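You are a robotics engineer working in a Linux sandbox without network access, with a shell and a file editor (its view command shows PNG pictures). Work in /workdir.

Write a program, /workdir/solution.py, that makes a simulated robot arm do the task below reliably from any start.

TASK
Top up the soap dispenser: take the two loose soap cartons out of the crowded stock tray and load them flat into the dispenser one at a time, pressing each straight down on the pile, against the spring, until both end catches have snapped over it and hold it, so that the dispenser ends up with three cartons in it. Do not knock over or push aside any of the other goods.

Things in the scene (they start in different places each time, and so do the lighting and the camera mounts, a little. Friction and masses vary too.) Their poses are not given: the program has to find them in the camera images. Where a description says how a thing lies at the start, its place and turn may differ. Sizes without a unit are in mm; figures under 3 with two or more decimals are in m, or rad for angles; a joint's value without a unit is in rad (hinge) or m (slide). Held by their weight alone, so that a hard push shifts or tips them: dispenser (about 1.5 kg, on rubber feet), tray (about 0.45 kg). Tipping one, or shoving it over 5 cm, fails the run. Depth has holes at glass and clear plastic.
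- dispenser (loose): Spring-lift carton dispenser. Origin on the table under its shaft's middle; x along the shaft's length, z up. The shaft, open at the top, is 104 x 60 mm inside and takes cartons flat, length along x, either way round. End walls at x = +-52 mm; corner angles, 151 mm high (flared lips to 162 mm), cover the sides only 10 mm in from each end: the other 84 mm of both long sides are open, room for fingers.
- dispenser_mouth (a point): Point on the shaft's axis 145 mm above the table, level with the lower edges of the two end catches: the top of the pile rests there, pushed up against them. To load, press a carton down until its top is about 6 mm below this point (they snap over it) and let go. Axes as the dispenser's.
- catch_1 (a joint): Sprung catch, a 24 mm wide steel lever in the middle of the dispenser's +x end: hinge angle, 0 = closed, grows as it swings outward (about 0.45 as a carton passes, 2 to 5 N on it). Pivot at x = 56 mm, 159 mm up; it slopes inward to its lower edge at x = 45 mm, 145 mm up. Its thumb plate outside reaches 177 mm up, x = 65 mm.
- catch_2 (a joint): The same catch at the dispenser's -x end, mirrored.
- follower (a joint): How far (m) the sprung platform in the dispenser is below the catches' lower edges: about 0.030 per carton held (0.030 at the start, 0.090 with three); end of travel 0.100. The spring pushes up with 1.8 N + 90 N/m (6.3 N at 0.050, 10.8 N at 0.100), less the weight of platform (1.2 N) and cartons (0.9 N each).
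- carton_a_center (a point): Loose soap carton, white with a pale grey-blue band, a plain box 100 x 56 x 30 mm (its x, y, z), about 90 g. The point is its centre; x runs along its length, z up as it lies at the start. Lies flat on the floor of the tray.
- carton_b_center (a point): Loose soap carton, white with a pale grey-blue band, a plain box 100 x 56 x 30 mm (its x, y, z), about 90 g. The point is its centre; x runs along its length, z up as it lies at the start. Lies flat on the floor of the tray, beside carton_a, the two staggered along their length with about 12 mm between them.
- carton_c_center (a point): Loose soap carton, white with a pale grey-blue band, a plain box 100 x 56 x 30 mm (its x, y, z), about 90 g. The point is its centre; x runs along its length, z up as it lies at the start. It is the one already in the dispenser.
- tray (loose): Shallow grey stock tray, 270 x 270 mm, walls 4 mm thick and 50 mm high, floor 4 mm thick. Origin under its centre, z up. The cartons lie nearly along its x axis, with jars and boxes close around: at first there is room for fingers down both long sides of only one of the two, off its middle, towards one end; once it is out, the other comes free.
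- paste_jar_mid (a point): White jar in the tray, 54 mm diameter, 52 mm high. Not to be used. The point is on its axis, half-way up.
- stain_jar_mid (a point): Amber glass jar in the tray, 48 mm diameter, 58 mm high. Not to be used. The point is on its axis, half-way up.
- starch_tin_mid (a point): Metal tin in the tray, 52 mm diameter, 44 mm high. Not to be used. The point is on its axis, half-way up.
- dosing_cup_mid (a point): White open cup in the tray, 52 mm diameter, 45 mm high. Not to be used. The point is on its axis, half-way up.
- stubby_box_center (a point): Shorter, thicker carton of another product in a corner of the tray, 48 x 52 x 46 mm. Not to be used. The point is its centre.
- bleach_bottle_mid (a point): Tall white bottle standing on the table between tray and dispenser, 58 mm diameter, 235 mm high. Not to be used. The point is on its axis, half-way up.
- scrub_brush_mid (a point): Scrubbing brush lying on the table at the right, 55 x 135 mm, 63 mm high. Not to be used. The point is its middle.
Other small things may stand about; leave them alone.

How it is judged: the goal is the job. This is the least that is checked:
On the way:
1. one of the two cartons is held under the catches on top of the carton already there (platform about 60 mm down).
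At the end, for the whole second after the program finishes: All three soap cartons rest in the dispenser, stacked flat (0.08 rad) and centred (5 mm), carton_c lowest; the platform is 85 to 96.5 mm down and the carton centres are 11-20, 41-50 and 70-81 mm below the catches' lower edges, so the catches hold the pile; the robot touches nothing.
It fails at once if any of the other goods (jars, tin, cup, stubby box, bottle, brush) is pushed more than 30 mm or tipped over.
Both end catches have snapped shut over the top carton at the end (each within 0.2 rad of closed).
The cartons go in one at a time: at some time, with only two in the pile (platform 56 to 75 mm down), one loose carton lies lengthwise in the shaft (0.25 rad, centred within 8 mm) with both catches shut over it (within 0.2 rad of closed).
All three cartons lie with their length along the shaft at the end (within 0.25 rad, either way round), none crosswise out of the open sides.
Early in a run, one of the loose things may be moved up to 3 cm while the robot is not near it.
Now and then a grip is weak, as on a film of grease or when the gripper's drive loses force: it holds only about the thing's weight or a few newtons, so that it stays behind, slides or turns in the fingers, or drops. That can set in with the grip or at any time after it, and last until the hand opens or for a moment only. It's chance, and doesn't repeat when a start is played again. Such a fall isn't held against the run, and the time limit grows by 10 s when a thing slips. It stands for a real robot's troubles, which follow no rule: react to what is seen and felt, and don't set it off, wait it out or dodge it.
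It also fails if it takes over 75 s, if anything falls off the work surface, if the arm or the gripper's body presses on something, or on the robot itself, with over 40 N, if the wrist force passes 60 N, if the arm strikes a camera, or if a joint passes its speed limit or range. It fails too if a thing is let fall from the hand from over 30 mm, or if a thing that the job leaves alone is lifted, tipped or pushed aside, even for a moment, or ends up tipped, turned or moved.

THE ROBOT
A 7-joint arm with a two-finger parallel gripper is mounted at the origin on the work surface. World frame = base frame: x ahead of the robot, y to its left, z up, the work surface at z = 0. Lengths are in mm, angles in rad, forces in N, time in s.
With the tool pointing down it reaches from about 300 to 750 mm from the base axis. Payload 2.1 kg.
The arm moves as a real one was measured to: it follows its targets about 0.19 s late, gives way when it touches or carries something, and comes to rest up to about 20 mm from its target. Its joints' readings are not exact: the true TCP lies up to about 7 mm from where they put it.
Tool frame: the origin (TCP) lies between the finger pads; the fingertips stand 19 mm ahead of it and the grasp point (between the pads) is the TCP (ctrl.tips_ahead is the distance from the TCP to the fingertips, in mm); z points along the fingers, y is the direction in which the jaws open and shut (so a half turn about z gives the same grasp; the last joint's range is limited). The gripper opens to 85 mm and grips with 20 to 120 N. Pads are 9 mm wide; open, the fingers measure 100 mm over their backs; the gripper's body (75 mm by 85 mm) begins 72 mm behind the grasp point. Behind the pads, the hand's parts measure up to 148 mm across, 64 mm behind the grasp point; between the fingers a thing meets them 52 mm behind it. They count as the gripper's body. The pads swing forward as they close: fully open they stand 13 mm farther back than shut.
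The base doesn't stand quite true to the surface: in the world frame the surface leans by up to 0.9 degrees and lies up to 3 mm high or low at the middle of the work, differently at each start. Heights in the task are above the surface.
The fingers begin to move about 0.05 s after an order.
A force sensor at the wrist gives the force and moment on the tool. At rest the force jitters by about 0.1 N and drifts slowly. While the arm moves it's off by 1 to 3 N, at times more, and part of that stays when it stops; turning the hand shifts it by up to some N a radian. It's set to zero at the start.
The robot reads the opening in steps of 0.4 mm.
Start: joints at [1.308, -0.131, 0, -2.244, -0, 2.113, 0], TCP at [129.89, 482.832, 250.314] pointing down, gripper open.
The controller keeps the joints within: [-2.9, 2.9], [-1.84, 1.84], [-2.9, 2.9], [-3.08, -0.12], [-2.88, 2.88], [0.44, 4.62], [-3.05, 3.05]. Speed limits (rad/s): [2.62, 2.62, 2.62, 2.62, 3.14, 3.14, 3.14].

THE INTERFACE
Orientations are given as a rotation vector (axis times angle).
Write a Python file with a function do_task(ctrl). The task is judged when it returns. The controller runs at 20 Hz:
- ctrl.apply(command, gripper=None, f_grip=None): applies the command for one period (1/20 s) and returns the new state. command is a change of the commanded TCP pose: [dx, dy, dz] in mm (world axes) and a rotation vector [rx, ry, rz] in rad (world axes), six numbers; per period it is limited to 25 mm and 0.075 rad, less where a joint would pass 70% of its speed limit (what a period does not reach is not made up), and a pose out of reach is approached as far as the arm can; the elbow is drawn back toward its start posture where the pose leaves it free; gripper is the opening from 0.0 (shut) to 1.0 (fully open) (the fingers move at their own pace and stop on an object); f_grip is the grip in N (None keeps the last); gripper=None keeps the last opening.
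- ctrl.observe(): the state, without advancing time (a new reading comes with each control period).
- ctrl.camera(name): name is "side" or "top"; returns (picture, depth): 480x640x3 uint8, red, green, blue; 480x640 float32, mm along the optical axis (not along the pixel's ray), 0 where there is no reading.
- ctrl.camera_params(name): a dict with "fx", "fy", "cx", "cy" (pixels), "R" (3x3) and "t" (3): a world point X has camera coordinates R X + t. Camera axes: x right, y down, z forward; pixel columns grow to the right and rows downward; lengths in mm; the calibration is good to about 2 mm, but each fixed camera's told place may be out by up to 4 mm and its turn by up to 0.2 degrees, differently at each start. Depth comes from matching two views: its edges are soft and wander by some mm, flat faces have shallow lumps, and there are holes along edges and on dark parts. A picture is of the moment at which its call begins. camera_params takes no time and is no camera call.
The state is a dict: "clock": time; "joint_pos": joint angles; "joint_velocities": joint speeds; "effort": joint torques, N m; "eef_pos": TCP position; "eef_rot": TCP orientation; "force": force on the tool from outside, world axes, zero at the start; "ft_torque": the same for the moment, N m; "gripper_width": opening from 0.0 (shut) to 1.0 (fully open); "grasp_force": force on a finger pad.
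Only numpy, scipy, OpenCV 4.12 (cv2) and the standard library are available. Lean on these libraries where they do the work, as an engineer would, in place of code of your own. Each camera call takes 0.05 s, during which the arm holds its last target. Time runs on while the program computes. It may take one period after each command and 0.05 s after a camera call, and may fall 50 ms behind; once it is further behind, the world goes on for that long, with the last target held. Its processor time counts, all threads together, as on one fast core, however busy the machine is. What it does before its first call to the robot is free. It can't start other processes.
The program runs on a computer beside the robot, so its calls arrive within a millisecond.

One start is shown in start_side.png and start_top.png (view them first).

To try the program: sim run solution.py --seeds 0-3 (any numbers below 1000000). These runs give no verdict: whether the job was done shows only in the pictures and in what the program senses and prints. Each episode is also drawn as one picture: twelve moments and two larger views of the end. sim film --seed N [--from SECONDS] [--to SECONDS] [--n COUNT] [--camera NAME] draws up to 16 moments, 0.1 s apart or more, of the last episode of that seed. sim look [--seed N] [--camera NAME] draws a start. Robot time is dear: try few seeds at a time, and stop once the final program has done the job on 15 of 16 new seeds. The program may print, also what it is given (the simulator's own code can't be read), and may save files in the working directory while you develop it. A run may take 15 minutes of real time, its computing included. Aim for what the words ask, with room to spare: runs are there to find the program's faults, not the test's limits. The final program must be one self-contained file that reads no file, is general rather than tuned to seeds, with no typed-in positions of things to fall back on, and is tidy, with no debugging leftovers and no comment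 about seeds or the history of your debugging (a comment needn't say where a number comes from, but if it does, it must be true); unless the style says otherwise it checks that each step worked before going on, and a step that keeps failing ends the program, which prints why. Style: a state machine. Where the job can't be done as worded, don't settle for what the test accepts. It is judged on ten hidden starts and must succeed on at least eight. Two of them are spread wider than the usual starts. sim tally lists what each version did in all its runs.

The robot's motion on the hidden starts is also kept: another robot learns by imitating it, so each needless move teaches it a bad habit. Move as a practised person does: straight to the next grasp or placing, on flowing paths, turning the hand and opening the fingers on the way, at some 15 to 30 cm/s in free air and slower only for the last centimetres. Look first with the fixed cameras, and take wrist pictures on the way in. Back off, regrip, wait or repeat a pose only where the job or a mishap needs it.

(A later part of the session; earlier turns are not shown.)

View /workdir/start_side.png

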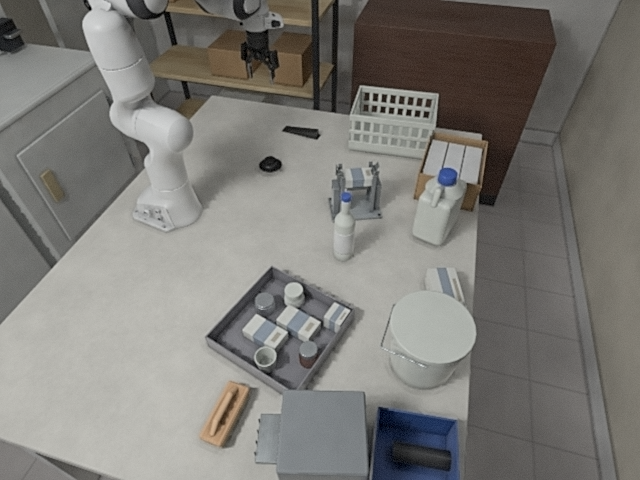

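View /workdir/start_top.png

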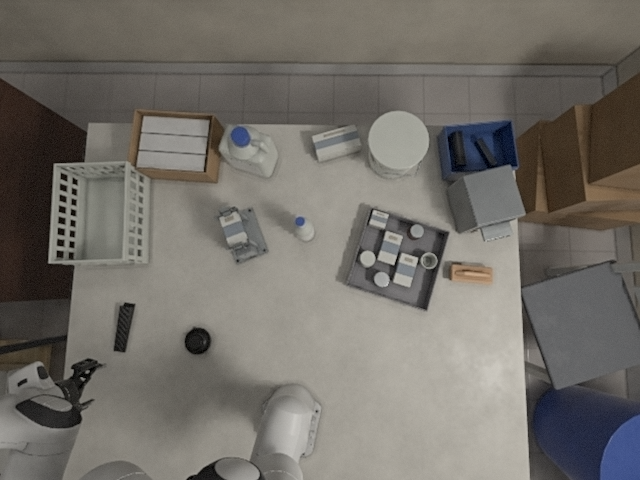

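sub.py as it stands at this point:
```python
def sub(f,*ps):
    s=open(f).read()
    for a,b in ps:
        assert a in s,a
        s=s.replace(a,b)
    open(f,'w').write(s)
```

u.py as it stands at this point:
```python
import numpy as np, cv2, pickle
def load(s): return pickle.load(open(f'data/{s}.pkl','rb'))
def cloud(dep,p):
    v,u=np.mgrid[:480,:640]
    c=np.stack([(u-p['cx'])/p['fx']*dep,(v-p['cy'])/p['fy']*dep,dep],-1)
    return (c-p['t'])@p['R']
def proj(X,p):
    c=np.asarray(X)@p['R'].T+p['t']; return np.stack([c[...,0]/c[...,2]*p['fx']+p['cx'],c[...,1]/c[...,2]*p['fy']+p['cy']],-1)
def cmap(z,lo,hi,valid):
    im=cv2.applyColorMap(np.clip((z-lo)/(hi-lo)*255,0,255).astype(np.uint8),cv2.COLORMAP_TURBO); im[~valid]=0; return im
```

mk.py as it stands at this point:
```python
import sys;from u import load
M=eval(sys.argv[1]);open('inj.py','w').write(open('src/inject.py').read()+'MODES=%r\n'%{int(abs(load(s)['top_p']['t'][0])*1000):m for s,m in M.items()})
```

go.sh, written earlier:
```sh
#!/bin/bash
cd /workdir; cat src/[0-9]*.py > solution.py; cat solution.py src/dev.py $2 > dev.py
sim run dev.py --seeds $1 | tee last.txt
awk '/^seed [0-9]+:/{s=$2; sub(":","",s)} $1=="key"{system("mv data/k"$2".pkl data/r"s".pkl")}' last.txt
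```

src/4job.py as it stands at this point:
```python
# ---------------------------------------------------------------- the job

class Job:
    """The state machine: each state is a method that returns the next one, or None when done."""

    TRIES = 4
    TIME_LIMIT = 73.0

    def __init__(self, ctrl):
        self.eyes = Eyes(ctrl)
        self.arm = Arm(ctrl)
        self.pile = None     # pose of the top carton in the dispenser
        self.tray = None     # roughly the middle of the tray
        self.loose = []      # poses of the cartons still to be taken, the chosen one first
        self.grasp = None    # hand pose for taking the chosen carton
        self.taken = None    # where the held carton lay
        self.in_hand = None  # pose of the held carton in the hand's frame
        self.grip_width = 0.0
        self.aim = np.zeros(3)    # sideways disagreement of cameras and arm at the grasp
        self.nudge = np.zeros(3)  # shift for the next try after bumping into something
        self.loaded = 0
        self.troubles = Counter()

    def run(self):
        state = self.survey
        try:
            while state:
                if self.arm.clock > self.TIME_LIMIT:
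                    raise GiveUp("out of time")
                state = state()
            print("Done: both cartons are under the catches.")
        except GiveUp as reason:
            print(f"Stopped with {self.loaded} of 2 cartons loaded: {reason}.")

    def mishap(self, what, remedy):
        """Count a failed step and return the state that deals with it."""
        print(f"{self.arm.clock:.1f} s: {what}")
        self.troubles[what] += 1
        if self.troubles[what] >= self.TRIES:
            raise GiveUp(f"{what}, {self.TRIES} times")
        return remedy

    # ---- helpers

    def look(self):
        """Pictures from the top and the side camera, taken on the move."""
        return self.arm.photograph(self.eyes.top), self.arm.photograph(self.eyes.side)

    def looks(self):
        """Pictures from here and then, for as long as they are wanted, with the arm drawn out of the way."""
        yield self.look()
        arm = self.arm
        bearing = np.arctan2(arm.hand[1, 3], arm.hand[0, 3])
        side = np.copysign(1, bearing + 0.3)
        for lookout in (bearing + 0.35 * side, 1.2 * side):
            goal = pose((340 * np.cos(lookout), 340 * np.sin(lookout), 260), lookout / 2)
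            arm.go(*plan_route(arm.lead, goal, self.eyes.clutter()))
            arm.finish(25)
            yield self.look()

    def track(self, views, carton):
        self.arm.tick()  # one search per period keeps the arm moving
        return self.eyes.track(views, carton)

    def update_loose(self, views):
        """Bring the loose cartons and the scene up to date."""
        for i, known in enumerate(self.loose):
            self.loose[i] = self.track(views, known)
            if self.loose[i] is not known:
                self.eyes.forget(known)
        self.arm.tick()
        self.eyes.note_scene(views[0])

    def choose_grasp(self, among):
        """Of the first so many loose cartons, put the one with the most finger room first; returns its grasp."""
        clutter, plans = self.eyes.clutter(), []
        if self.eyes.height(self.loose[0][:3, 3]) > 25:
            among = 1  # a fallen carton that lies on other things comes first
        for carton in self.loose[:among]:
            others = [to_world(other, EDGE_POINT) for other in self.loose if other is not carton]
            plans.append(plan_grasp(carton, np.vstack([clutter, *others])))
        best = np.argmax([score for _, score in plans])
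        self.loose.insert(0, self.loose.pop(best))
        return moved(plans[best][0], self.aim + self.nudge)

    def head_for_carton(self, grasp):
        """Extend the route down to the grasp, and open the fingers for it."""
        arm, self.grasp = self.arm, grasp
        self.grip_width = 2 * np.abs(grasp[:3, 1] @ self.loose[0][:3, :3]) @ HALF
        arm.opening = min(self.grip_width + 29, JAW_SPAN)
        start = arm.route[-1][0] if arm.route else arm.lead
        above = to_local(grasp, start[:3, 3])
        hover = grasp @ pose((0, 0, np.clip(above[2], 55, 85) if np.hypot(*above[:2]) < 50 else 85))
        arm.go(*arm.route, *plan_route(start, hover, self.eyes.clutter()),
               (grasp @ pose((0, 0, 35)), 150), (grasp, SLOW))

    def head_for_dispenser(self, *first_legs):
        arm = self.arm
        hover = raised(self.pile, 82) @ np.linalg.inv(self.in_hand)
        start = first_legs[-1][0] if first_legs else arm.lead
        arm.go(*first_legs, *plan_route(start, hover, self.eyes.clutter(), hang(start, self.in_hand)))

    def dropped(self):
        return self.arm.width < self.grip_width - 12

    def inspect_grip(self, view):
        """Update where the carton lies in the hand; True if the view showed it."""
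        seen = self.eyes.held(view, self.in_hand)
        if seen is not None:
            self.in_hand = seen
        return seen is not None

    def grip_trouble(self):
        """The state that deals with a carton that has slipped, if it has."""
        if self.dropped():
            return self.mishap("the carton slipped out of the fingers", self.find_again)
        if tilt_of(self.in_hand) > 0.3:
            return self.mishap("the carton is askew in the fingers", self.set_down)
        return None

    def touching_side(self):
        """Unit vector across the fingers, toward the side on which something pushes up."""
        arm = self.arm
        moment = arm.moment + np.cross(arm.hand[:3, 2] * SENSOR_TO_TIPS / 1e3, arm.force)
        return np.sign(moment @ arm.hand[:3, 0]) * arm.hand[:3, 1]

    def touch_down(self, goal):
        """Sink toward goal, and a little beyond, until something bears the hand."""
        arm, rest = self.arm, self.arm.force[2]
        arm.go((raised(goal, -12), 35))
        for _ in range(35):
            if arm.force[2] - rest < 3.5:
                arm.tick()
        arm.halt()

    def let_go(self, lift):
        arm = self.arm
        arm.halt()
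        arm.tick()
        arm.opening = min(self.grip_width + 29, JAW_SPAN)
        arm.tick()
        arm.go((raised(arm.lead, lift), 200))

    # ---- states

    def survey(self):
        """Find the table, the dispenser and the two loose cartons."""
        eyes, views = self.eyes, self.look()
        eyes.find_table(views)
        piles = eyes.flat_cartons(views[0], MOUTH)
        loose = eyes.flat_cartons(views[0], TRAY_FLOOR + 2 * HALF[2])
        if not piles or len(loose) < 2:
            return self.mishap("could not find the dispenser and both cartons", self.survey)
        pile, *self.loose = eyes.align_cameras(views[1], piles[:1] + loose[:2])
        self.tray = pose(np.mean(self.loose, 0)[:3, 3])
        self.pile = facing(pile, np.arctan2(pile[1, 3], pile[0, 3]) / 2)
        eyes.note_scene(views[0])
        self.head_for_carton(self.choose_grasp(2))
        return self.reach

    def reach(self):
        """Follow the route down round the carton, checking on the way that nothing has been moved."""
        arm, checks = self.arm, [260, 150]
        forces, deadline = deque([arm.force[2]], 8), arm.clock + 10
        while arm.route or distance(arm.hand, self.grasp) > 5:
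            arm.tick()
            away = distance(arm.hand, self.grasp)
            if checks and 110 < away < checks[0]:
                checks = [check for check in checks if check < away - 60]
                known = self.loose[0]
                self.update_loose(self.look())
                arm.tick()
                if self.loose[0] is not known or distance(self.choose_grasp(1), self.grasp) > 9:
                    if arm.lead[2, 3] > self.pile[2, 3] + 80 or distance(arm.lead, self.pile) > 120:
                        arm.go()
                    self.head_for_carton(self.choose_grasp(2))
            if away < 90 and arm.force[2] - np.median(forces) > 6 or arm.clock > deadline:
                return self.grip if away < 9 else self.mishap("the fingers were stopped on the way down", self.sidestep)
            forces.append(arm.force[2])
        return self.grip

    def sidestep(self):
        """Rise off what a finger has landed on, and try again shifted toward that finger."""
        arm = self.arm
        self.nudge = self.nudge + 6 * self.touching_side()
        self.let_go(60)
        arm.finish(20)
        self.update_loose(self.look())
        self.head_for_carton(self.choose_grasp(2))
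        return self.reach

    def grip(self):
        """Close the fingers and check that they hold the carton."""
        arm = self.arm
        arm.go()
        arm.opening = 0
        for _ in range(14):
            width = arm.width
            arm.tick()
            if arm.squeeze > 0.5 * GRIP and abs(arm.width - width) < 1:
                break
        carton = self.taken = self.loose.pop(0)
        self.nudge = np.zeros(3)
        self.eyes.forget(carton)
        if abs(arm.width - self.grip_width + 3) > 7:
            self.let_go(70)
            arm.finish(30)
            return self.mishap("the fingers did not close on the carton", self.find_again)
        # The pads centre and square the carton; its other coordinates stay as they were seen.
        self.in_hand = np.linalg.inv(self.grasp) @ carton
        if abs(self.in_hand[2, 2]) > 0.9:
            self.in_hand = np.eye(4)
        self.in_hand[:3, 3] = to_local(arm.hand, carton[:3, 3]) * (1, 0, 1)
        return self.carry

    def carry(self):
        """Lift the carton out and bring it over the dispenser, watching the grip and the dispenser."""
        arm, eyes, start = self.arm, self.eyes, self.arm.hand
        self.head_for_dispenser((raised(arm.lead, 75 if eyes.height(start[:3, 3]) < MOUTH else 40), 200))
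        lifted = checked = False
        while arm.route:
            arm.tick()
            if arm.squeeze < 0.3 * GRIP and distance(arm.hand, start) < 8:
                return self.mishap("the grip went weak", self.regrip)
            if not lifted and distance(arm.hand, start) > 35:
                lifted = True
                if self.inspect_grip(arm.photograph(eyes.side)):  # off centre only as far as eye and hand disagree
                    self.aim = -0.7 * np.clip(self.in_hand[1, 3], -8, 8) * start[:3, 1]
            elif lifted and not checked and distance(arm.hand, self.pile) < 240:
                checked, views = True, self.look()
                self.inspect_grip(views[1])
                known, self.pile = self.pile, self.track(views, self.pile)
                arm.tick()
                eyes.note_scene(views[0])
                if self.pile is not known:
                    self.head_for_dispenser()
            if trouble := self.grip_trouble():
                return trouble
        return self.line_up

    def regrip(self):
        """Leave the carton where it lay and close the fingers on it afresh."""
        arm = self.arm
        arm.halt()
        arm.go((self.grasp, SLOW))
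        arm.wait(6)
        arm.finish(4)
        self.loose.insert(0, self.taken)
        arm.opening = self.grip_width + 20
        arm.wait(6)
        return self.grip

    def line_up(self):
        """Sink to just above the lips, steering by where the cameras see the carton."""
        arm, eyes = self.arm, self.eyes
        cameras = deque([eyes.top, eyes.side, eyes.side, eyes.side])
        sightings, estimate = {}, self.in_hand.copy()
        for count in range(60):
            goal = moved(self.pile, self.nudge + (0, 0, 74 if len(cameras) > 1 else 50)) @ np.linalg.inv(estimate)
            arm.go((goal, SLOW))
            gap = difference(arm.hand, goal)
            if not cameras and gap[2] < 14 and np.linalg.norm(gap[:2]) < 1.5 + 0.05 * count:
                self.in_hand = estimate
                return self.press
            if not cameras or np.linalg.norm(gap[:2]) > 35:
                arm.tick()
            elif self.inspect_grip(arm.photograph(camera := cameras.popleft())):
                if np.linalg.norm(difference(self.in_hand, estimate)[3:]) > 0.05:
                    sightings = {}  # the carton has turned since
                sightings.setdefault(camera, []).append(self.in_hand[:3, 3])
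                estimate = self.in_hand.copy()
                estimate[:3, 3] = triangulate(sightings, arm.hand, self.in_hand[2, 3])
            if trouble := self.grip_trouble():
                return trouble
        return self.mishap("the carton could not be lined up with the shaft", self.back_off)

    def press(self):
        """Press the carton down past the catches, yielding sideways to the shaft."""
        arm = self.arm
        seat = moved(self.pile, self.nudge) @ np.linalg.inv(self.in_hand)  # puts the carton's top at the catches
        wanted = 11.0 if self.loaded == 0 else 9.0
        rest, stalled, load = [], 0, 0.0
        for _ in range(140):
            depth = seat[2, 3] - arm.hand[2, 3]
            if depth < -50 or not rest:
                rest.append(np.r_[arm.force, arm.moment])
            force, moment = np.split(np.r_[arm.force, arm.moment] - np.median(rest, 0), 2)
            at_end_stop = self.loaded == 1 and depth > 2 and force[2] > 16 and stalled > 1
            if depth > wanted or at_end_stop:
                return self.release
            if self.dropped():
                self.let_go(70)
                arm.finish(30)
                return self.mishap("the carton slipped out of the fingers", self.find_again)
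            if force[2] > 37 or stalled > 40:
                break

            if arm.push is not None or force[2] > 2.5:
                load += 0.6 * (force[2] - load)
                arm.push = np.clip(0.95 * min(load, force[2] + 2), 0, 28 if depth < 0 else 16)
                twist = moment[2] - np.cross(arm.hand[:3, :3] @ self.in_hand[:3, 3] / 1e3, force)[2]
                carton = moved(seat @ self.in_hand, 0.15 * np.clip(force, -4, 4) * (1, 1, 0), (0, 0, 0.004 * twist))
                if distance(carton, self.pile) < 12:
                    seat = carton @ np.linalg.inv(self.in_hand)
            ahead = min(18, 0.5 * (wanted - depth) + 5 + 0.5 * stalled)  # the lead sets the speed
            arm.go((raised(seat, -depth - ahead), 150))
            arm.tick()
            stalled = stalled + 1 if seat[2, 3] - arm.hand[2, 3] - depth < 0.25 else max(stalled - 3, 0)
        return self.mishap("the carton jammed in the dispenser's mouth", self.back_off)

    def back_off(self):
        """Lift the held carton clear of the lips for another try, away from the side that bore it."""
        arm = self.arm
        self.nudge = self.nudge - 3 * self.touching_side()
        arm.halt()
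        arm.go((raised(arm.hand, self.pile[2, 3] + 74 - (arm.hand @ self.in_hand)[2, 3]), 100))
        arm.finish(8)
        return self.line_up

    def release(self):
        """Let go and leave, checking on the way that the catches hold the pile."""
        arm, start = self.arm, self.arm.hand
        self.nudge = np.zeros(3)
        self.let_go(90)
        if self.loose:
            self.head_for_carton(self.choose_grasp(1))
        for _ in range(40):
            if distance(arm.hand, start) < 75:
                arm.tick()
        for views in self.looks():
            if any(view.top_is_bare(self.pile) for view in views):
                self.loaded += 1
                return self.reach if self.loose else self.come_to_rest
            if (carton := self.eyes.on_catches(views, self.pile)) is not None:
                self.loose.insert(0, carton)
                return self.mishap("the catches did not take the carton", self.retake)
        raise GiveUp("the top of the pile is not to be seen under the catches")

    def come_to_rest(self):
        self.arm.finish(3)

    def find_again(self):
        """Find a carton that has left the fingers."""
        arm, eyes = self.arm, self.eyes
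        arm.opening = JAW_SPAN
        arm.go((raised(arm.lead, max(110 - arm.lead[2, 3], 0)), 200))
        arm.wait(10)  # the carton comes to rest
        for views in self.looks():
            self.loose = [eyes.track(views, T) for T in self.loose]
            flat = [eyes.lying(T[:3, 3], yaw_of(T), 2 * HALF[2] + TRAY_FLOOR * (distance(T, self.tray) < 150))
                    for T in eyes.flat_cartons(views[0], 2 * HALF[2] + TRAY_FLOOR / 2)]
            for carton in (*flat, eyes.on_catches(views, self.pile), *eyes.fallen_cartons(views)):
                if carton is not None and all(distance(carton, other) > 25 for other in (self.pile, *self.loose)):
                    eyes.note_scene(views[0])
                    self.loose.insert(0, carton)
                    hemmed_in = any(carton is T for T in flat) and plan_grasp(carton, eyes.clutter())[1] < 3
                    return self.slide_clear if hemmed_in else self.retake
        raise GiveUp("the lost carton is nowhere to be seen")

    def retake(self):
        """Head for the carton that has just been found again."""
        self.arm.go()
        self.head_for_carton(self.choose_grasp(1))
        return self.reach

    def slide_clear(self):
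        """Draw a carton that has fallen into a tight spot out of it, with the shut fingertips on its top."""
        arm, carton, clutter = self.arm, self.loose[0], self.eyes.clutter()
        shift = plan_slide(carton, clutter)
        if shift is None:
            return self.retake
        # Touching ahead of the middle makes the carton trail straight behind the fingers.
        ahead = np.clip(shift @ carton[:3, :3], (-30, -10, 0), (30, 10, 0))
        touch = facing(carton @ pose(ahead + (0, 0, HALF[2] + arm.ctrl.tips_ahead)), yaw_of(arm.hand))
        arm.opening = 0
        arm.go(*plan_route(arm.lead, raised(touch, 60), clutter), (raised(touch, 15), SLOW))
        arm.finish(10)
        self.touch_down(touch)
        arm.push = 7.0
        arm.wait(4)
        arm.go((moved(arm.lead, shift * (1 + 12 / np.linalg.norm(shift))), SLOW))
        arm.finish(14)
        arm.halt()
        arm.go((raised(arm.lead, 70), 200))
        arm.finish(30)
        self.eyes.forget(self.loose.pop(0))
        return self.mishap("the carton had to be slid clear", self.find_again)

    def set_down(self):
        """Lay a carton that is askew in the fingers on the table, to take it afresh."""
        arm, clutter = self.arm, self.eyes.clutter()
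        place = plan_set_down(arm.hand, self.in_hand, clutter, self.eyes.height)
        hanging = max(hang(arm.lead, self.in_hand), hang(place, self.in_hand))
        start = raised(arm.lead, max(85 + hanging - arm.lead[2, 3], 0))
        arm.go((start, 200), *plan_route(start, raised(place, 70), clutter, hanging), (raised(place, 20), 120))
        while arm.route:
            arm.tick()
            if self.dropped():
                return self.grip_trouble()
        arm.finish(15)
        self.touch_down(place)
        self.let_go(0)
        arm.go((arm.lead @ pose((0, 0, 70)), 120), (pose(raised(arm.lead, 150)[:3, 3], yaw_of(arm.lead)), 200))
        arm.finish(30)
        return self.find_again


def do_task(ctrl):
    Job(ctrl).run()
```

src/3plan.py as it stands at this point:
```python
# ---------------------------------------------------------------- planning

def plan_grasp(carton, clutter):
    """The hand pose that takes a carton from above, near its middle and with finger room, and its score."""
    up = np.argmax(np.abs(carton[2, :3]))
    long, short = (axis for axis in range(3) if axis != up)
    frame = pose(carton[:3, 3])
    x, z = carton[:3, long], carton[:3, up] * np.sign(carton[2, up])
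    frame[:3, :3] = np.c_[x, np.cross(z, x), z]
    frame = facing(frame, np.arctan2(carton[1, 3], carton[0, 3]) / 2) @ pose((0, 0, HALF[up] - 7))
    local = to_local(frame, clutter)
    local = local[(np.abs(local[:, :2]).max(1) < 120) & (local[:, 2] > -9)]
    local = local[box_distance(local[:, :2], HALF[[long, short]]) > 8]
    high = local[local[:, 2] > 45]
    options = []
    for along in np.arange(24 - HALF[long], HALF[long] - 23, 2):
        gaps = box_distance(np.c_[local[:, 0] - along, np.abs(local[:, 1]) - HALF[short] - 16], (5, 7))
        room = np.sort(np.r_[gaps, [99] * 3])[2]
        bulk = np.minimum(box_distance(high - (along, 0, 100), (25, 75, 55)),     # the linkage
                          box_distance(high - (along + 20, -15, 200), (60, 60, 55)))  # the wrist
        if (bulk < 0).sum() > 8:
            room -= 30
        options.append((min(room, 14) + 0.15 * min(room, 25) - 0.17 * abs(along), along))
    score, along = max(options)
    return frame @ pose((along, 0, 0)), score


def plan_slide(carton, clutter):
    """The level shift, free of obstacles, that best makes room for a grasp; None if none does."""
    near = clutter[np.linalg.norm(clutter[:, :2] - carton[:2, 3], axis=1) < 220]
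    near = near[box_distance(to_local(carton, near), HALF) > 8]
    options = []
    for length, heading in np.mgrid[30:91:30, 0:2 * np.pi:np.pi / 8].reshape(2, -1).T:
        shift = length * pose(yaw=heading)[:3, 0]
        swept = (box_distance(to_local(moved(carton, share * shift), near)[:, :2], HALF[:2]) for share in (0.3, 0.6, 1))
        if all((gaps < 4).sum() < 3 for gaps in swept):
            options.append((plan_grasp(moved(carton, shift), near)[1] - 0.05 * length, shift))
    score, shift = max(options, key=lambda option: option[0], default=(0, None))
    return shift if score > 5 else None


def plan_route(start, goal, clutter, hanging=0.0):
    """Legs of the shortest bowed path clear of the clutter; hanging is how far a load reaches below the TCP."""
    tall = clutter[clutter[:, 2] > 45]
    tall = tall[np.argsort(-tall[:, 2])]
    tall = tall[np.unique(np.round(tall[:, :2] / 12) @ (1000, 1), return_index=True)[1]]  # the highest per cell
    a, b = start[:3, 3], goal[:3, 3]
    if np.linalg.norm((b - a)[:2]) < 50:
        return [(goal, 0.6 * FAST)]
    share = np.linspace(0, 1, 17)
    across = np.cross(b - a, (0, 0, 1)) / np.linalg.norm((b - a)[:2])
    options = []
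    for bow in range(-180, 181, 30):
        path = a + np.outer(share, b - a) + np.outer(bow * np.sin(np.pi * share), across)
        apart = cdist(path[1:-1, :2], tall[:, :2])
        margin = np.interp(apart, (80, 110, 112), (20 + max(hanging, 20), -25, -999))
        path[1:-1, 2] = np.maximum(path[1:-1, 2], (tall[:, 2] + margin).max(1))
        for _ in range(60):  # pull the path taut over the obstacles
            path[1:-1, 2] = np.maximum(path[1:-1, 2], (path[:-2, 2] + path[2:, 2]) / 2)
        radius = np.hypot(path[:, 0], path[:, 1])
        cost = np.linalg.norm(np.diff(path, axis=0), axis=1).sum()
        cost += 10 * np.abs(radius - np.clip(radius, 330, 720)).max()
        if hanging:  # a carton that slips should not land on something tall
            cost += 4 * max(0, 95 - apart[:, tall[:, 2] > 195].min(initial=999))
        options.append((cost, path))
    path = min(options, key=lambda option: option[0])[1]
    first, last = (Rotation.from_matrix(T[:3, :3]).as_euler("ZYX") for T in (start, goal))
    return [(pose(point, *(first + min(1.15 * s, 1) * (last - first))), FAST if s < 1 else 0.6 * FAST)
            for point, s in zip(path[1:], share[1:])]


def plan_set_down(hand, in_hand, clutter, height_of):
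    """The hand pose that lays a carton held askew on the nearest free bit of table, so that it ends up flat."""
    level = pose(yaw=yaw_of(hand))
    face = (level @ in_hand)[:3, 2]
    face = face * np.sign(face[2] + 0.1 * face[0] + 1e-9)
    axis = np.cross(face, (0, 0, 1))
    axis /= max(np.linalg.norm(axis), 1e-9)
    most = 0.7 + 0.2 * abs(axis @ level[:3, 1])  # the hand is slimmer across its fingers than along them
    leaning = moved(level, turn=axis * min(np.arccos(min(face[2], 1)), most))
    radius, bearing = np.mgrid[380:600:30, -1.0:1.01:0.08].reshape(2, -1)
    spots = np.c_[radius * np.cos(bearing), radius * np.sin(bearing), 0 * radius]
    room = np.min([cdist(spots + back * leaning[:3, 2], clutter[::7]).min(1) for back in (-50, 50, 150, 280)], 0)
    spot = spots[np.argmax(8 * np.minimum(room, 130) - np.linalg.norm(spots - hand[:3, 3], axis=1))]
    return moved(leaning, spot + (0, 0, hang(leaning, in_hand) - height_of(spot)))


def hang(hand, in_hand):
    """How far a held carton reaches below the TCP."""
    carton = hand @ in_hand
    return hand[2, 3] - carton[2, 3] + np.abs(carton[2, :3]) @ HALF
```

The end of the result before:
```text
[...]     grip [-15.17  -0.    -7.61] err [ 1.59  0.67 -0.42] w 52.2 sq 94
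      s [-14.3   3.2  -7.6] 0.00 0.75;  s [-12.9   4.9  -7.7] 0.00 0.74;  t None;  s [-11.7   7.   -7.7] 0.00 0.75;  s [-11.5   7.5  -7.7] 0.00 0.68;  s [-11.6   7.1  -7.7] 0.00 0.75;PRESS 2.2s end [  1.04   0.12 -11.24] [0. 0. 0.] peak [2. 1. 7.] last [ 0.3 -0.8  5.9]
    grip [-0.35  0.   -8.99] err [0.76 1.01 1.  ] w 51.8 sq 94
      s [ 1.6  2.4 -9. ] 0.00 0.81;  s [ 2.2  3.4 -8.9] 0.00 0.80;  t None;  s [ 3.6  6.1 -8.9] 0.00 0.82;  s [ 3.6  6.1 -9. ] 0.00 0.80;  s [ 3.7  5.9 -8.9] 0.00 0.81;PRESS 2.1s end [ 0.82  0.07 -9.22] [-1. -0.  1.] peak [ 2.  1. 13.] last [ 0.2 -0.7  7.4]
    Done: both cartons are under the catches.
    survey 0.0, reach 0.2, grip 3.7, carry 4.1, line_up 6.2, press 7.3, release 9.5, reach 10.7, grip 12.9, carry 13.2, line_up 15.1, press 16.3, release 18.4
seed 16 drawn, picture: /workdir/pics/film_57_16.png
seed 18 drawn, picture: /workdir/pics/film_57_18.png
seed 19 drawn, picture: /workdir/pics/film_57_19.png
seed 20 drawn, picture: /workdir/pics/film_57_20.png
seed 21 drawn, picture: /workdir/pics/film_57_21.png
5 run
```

```bash
cd /workdir; python3 - <<'E'
from sub import sub
sub('src/4job.py',('''            if depth > wanted or at_end_stop:
                return self.release
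            if self.dropped():
''','''            if self.dropped() or depth > -12 and peak < 3.5:  # by here the spring must have pushed back
'''),('''            if force[2] > 37''','''            if depth > wanted or at_end_stop:
                return self.release
            if force[2] > 37'''),("rest, stalled, load = [], 0, 0.0","rest, stalled, load, peak = [], 0, 0.0, 0.0"),
("            at_end_stop =","            peak = max(peak, force[2])\n            at_end_stop ="),
('''                self.in_hand = estimate
''','''                if not sightings and arm.squeeze < 1:
                    return self.mishap("the carton slipped out of the fingers", self.find_again)
                self.in_hand = estimate
'''))
sub('src/3plan.py',("np.arange(24 - HALF[long], HALF[long] - 23, 2)","np.arange(26 - HALF[long], HALF[long] - 25, 2)"))
E
cat > a6.py <<'E'
exec(open('an.py').read())
from u import load
o=[]
def draw(T,cl,txt):
    T=facing(T,0);im=np.zeros((240,240,3),np.uint8);L=to_local(T,cl);G,sc=plan_grasp(T,cl);a=to_local(T,G[:3,3])[0]
    for p in L[(abs(L[:,:2]).max(1)<100)&(L[:,2]>-1)]:cv2.circle(im,(int(120-1.2*p[1]),int(120-1.2*p[0])),1,(0,255,0) if p[2]>22 else(255,255,255) if p[2]>6 else (0,0,255),-1)
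    for y in(-44,44):cv2.circle(im,(int(120-1.2*y),int(120-1.2*a)),6,(255,0,255),-1)
    cv2.putText(im,'%s %.0f %.1f'%(txt,a,sc),(5,232),0,.6,(0,255,255),2);return im,sc
for sd in (18,5,6):
  R,E,view=rec(sd);m=[m for m in R['marks'] if m[0]=='grip'][-1]
  I=[i for i in range(m[3]) if R['pics'][i][0]=='top']
  for i in I:
    E.note_scene(view(i))
    if i in I[-4 if sd==18 else -2:]:o.append(draw(m[1]['loose'][0],E.clutter(),f'r{sd}')[0])
for sd in range(30):
    d=load(sd)
    class C:
        camera=lambda s,n:d[n][0]
        camera_params=lambda s,n:d[n+'_p']
    E=Eyes(C());V=[View(c,hand(d['obs'])) for c in(E.top,E.side)];E.find_table(V);A=E.flat_cartons(V[0],34);B=E.flat_cartons(V[0],145);E.note_scene(V[0]);print(sd,len(A),len(B),round(V[0].likeness(B[0]),2),round(V[0].in_sight(B[0]),2),end='; ')
    o.append(max((draw(A[i],np.vstack([E.clutter(),to_world(A[1-i],EDGE_POINT)]),sd) for i in(0,1)),key=lambda x:x[1])[0])
sheet(o,8)
E
python3 a6.py
cat >> src/inject.py <<'E'
_cg, _g = Job.choose_grasp, Job.grip
def mode(): return MODES.get(int(abs(REC['top']['t'][0]) * 1000)) or (0,)
def cg(self, n):
    G = _cg(self, n)
    return G @ pose(pitch=mode()[1]) if mode()[0] == 'pitch' and len(self.loose) == 1 and not ST['done'] else G
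def grip(self):
    r = _g(self)
    if mode()[0] == 'pitch' and not self.loose and not ST['done']: ST['done'] = True; self.in_hand = pose((0, 0, -8))
    return r
Job.choose_grasp, Job.grip = cg, grip
E
python3 mk.py "{22:('pitch',-.7,0),23:('pitch',.5,0),24:('pitch',-.22,0)}"; ./go.sh 22-24 inj.py | grep -v -e key -e printed
```

View /workdir/a.png

```text
0 2 1 0.81 0.73; 1 2 1 0.88 0.83; 2 2 1 0.89 0.88; 3 2 1 0.86 0.82; 4 2 1 0.8 0.75; 5 2 1 0.86 0.83; 6 2 1 0.84 0.87; 7 2 1 0.89 0.9; 8 2 1 0.8 0.8; 9 2 1 0.9 0.92; 10 2 1 0.89 0.82; 11 2 1 0.9 0.93; 12 2 1 0.93 0.92; 13 2 1 0.93 0.83; 14 2 1 0.94 0.92; 15 2 1 0.84 0.75; 16 2 1 0.92 0.85; 17 2 1 0.86 0.88; 18 2 1 0.92 0.9; 19 2 1 0.87 0.87; 20 2 1 0.87 0.92; 21 2 1 0.71 0.73; 22 2 1 0.89 0.87; 23 2 1 0.88 0.77; 24 2 1 0.88 0.87; 25 2 1 0.83 0.87; 26 2 1 0.94 0.98; 27 2 1 0.85 0.82; 28 2 1 0.81 0.82; 29 2 1 0.88 0.8; seed 22: ran (35.66 s, 1.26 s of it while the program computed)
  peaks (forces smoothed over 0.04 s; joint_speed as a share of its limit): {'wrist_N': 16.16, 'joint_speed': 0.74}
    grip [-19.47   0.    -7.14] err [ 2.15 -0.88 -0.69] w 52.2 sq 94
      s [-19.4   1.8  -7.2] 0.00 0.90;  s [-23.4   2.9  -7.1] 0.00 0.83;  t [-26.2  -7.5  -7.2] 0.00 0.89;  s [-24.5   1.1  -7.1] 0.00 0.87;  s [-24.9   4.5  -7.1] 0.00 0.88;  s [-25.    4.5  -7.1] 0.00 0.93;PRESS 2.2s end [  1.98   3.1  -11.04] [-3. -2. -3.] peak [ 1.  3. 11.] last [-0.6 -1.4  5.7]
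    grip [-6.86  0.   -6.22] err [ 1.69 -0.42  1.18] w 51.8 sq 94
      s [-3.6 -0.  -4.5] 0.72 0.79;18.1 s: the carton is askew in the fingers
    grip [ 2.03  0.   -7.14] err [ 2.12  0.07 -0.9 ] w 51.8 sq 94
      s [ 5.   1.9 -7.3] 0.00 0.63;  s [ 3.9  1.9 -7.2] 0.00 0.72;  t None;  s [ 2.3  2.6 -7.2] 0.00 0.75;  s [ 2.1  2.8 -7.1] 0.00 0.72;  s [ 2.   1.4 -7. ] 0.00 0.76;PRESS 2.3s end [ 0.79  0.39 -9.64] [ -2. -18.  -1.] peak [2. 1. 9.] last [1.2 0.6 8. ]
    Done: both cartons are under the catches.
    survey 0.0, reach 0.2, grip 5.2, carry 5.6, line_up 8.5, press 9.8, release 12.0, reach 13.2, grip 16.9, carry 17.3, set_down 18.1, find_again 22.4, reach 24.4, grip 26.5, carry 26.9, line_up 29.1, press 30.3, release 32.6
seed 23: ran (30.62 s, 0.82 s of it while the program computed)
  peaks (forces smoothed over 0.04 s; joint_speed as a share of its limit): {'wrist_N': 15.3, 'joint_speed': 0.49}
    grip [17.91 -0.   -7.12] err [ 2.15  0.27 -0.91] w 52.2 sq 94
      s [17.   0.7 -7.1] 0.00 0.82;  s [18.6  1.2 -7.1] 0.00 0.84;  t None;  s [20.1  2.8 -7.2] 0.00 0.88;  s [20.5  2.3 -7.1] 0.00 0.91;  s [20.7  2.6 -6.9] 0.00 0.89;PRESS 2.2s end [ -0.27   1.22 -11.22] [-0. -1.  0.] peak [4. 1. 8.] last [-0.4 -0.7  5.7]
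    grip [ 3.12 -0.   -8.88] err [1.61 0.94 1.29] w 52.2 sq 94
      s [ 0.1 -0.1 -8.7] 0.50 0.75;14.0 s: the carton is askew in the fingers
    grip [-1.54 -0.   -7.34] err [ 1.66  0.99 -0.65] w 52.2 sq 94
      s [-0.9 -0.8 -7.4] 0.00 0.84;  s [-0.8  0.1 -7.4] 0.00 0.79;  t None;  s [ 1.2  0.8 -7.3] 0.00 0.88;  s [ 1.5  0.7 -7.2] 0.00 0.84;  s [ 1.6  0.8 -7.2] 0.00 0.82;PRESS 2.1s end [ 0.2   0.67 -9.4 ] [-1. -2.  2.] peak [ 4.  1. 14.] last [-0.7 -0.3  7.7]
    Done: both cartons are under the catches.
    survey 0.0, reach 0.2, grip 3.3, carry 3.7, line_up 5.8, press 6.9, release 9.1, reach 10.3, grip 12.9, carry 13.2, set_down 14.0, find_again 18.1, reach 20.0, grip 22.1, carry 22.5, line_up 24.0, press 25.1, release 27.3
seed 24: ran (26.57 s, 0.82 s of it while the program computed)
  peaks (forces smoothed over 0.04 s; joint_speed as a share of its limit): {'wrist_N': 24.82, 'joint_speed': 0.34}
    grip [-24.54   0.    -7.61] err [ 2.32 -1.09 -0.18] w 52.5 sq 94
      s [-24.4   7.9  -7.6] 0.00 0.76;  s [-26.4   8.1  -7.6] 0.00 0.86;  t [-28.4  12.6  -7.7] 0.00 0.93;  s [-27.4   4.7  -7.7] 0.00 0.81;  s [-27.1   5.8  -7.8] 0.00 0.81;  s [-27.9   4.   -7.8] 0.00 0.79;PRESS 2.1s end [  0.07   7.05 -12.11] [  0.  -6. -33.] peak [ 4.  6. 27.] last [0.9 0.3 5.6]
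    grip [-4.05  0.   -6.91] err [ 1.65 -1.64 -0.33] w 52.2 sq 94
      s None;  s [-2.2  0.1 -4.6] 0.23 0.78;  t None;  s [-4.2 -0.8 -5.7] 0.23 0.71;  s [-4.5  0.5 -6.7] 0.23 0.68;  s [-4.5  0.7 -6.7] 0.23 0.70;PRESS 2.3s end [  0.47  -0.58 -10.02] [ 2. -2. -2.] peak [ 4.  2. 18.] last [-2.6 -1.5 18.4]
    Done: both cartons are under the catches.
    survey 0.1, reach 0.3, grip 5.2, carry 5.6, line_up 8.4, press 9.5, release 11.6, reach 12.8, grip 16.0, carry 16.3, line_up 19.4, press 20.9, release 23.2
seed 22 drawn, picture: /workdir/pics/film_60_22.png
seed 23 drawn, picture: /workdir/pics/film_60_23.png
seed 24 drawn, picture: /workdir/pics/film_60_24.png
3 run
```

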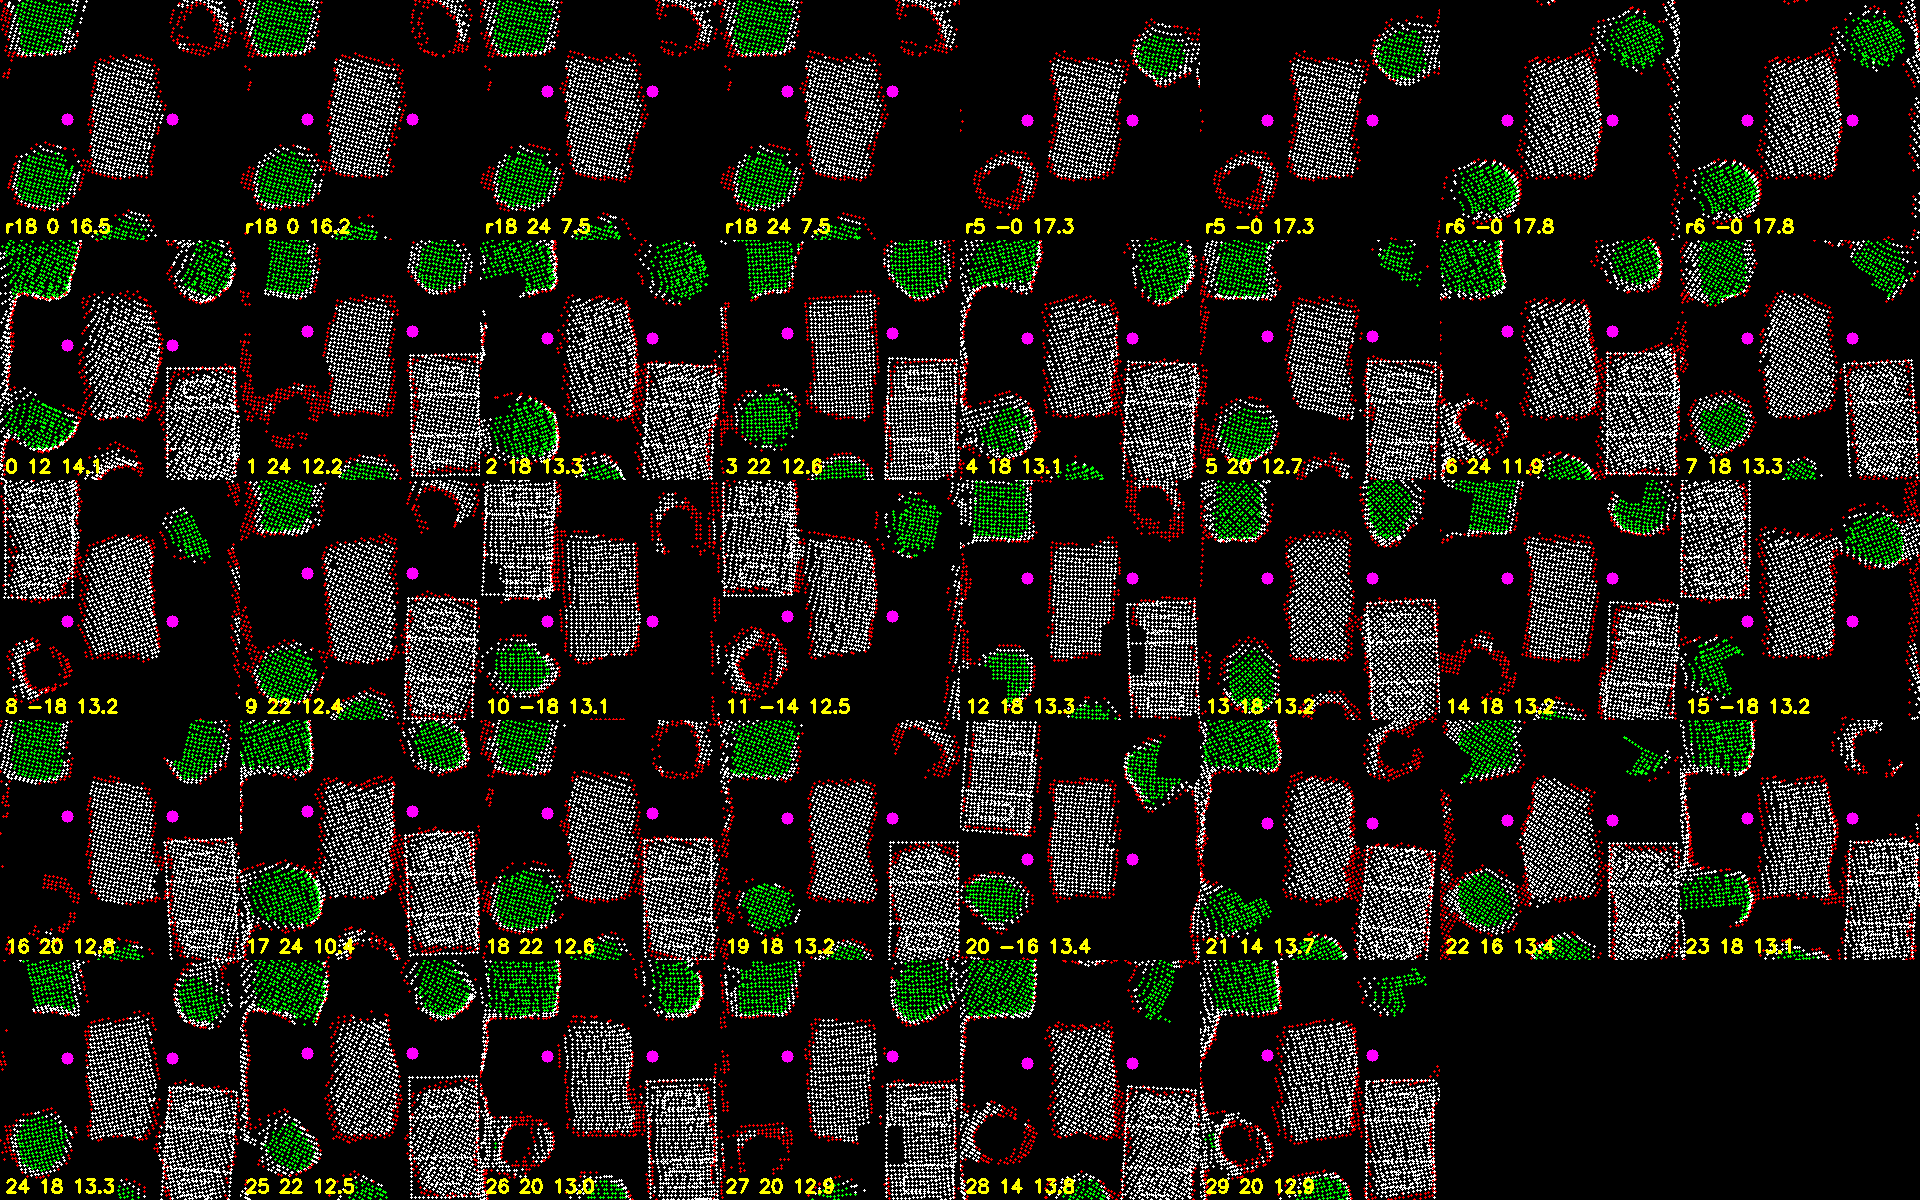

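```bash
cd /workdir; cat > a7.py <<'E'
exec(open('an.py').read())
rows=[];TP=FACE_POINT[FACE_NORMAL[:,2]>0]
def dg(v,T):
    g=v.depth_gap(to_world(T,FACE_POINT[v.fronting(T,FACE_POINT,FACE_NORMAL)]));g=g[abs(g)<14];return np.median(g) if len(g)>10 else np.nan
for sd in eval(sys.argv[1]):
    R,E,view=rec(sd);M=R['marks']
    for j,(name,d,k,p) in enumerate(M):
        if name=='line_up':ih=d['in_hand'].copy();p0=p
        if name=='press' and M[j+1][0]=='release' and tilt_of(d['in_hand'])<.05 and (sd,d['loose']!=[]) not in((19,True),(14,True),(15,True)):
            pile=d['pile'];S=[];t=np.nan
            for i in range(p0,p):
                v=view(i);r=E.held(v,ih)
                if r is None:continue
                if v.camera is E.top:t=r[1,3]
                else:S.append((r[0,3],r[1,3],dg(v,v.hand@r)))
            S=np.nanmedian(S,0);H=hand(R['ticks'][M[j+1][2]-1][0]);true=to_local(H,raised(pile,-10)[:3,3])
            PV=[view(i) for i in (1,3,5) if R['pics'][i][0]=='side'];PF=[(v,E.follow(v,pile,8,0)) for v in PV];PF=[(v,f) for v,f in PF if f is not None and v.in_sight(f)>.55]
            py=np.mean([to_local(pile,f[:3,3])[1] for v,f in PF]) if PF else 0;pg=np.mean([dg(v,f) for v,f in PF]) if PF else 0
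            rows.append((sd,pile[1,3],ih[0,3],S[0]-true[0],S[1]-true[1],S[1]-t,S[2],pg,py,S[1]))
A=np.array(rows);print('seed py x | ex ey side-top dheld dpile pile_y est');print(A[A[:,1]>0])
for m in(A[:,1]>0,A[:,1]<0):
    B=A[m];print('err',B[:,3:5].mean(0),B[:,3:5].std(0));X=np.c_[B[:,6:10],np.ones(len(B))];c=np.linalg.lstsq(X,B[:,4],rcond=None)[0];print(c*100,(B[:,4]-X@c).std())
E
python3 a7.py "range(25)"
```

```text
seed py x | ex ey side-top dheld dpile pile_y est
[[  1.  160.9 -25.7   1.8  -0.8   2.    2.5   1.6   0.3   5.8]
 [  1.  160.9  -1.    1.3  -0.3   nan   1.3   1.6   0.3   9.6]
 [  3.  353.  -22.   -0.4  -0.3  10.7   4.7   2.7   0.2   0.9]
 [  3.  353.   -0.8  -0.   -0.5   0.4   3.2   2.7   0.2   0.9]
 [  5.  312.  -20.   -1.4   6.6   6.1  -4.1   0.3   0.    7.7]
 [  5.  312.  -19.   -0.6   3.3   3.5  -1.8   0.3   0.    4.5]
 [  7.  339.5 -17.5  -1.    0.8  -0.7  -1.6   1.8  -0.5  -1.1]
 [  9.  319.  -24.3  -0.3   2.3   3.1  -2.4   0.5   0.3   5.1]
 [  9.  319.   -1.6  -1.1  -6.6  -6.4   6.    0.5   0.3  -3.9]
 [ 12.  212.3   1.1   0.4   0.5   nan   3.8   3.2  -0.2   0.3]
 [ 12.  212.3  -0.5  -0.1   1.    nan  -1.1   3.2  -0.2   3.5]
 [ 13.  344.3   2.7   1.7  -0.3   nan   2.7   0.6   0.1   3.8]
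 [ 13.  344.3  -3.6  -0.2   0.4   nan  -2.9   0.6   0.1   7.2]
 [ 14.  225.   -1.4   1.    2.    5.6   0.7  -0.2   0.1   8.6]
 [ 16.  121.5  -2.8  -1.6   5.2   nan  -1.6   0.    0.    7.1]
 [ 16.  121.5  -1.8  -2.1  -0.4   nan   1.5   0.    0.    2. ]
 [ 18.  291.5   9.3  -1.2   1.4  12.8  -2.7  -0.2  -0.3   5. ]
 [ 18.  291.5 -33.4  -1.1   5.1   nan  -5.5  -0.2  -0.3   6.7]
 [ 19.  362.4  -6.7  -0.7   2.5   1.5  -0.6   0.5  -0.1   3.1]
 [ 20.  121.2  -0.8   1.5   0.6   nan  -0.5   0.4  -0.1   0.8]
 [ 20.  121.2   1.3   1.4  -0.    nan   1.3   0.4  -0.1  -1.4]
 [ 22.  308.7 -23.4   1.9   3.4  12.3  -5.4   1.   -0.    4.8]
 [ 22.  308.7   3.9   0.7   0.6   nan  -0.3   1.   -0.    2.6]
 [ 24.  302.1 -26.4   0.8   3.3  -7.6  -1.    1.2  -0.    5. ]]
err [0.  1.2] [1.2 2.6]
[ -43.    16.1 -309.4   32.   -15. ] 1.3804829223441348
err [0.2 0.7] [0.8 0.9]
[-14.1  23.1 145.6   6.3  34.6] 0.7942570534291902
```

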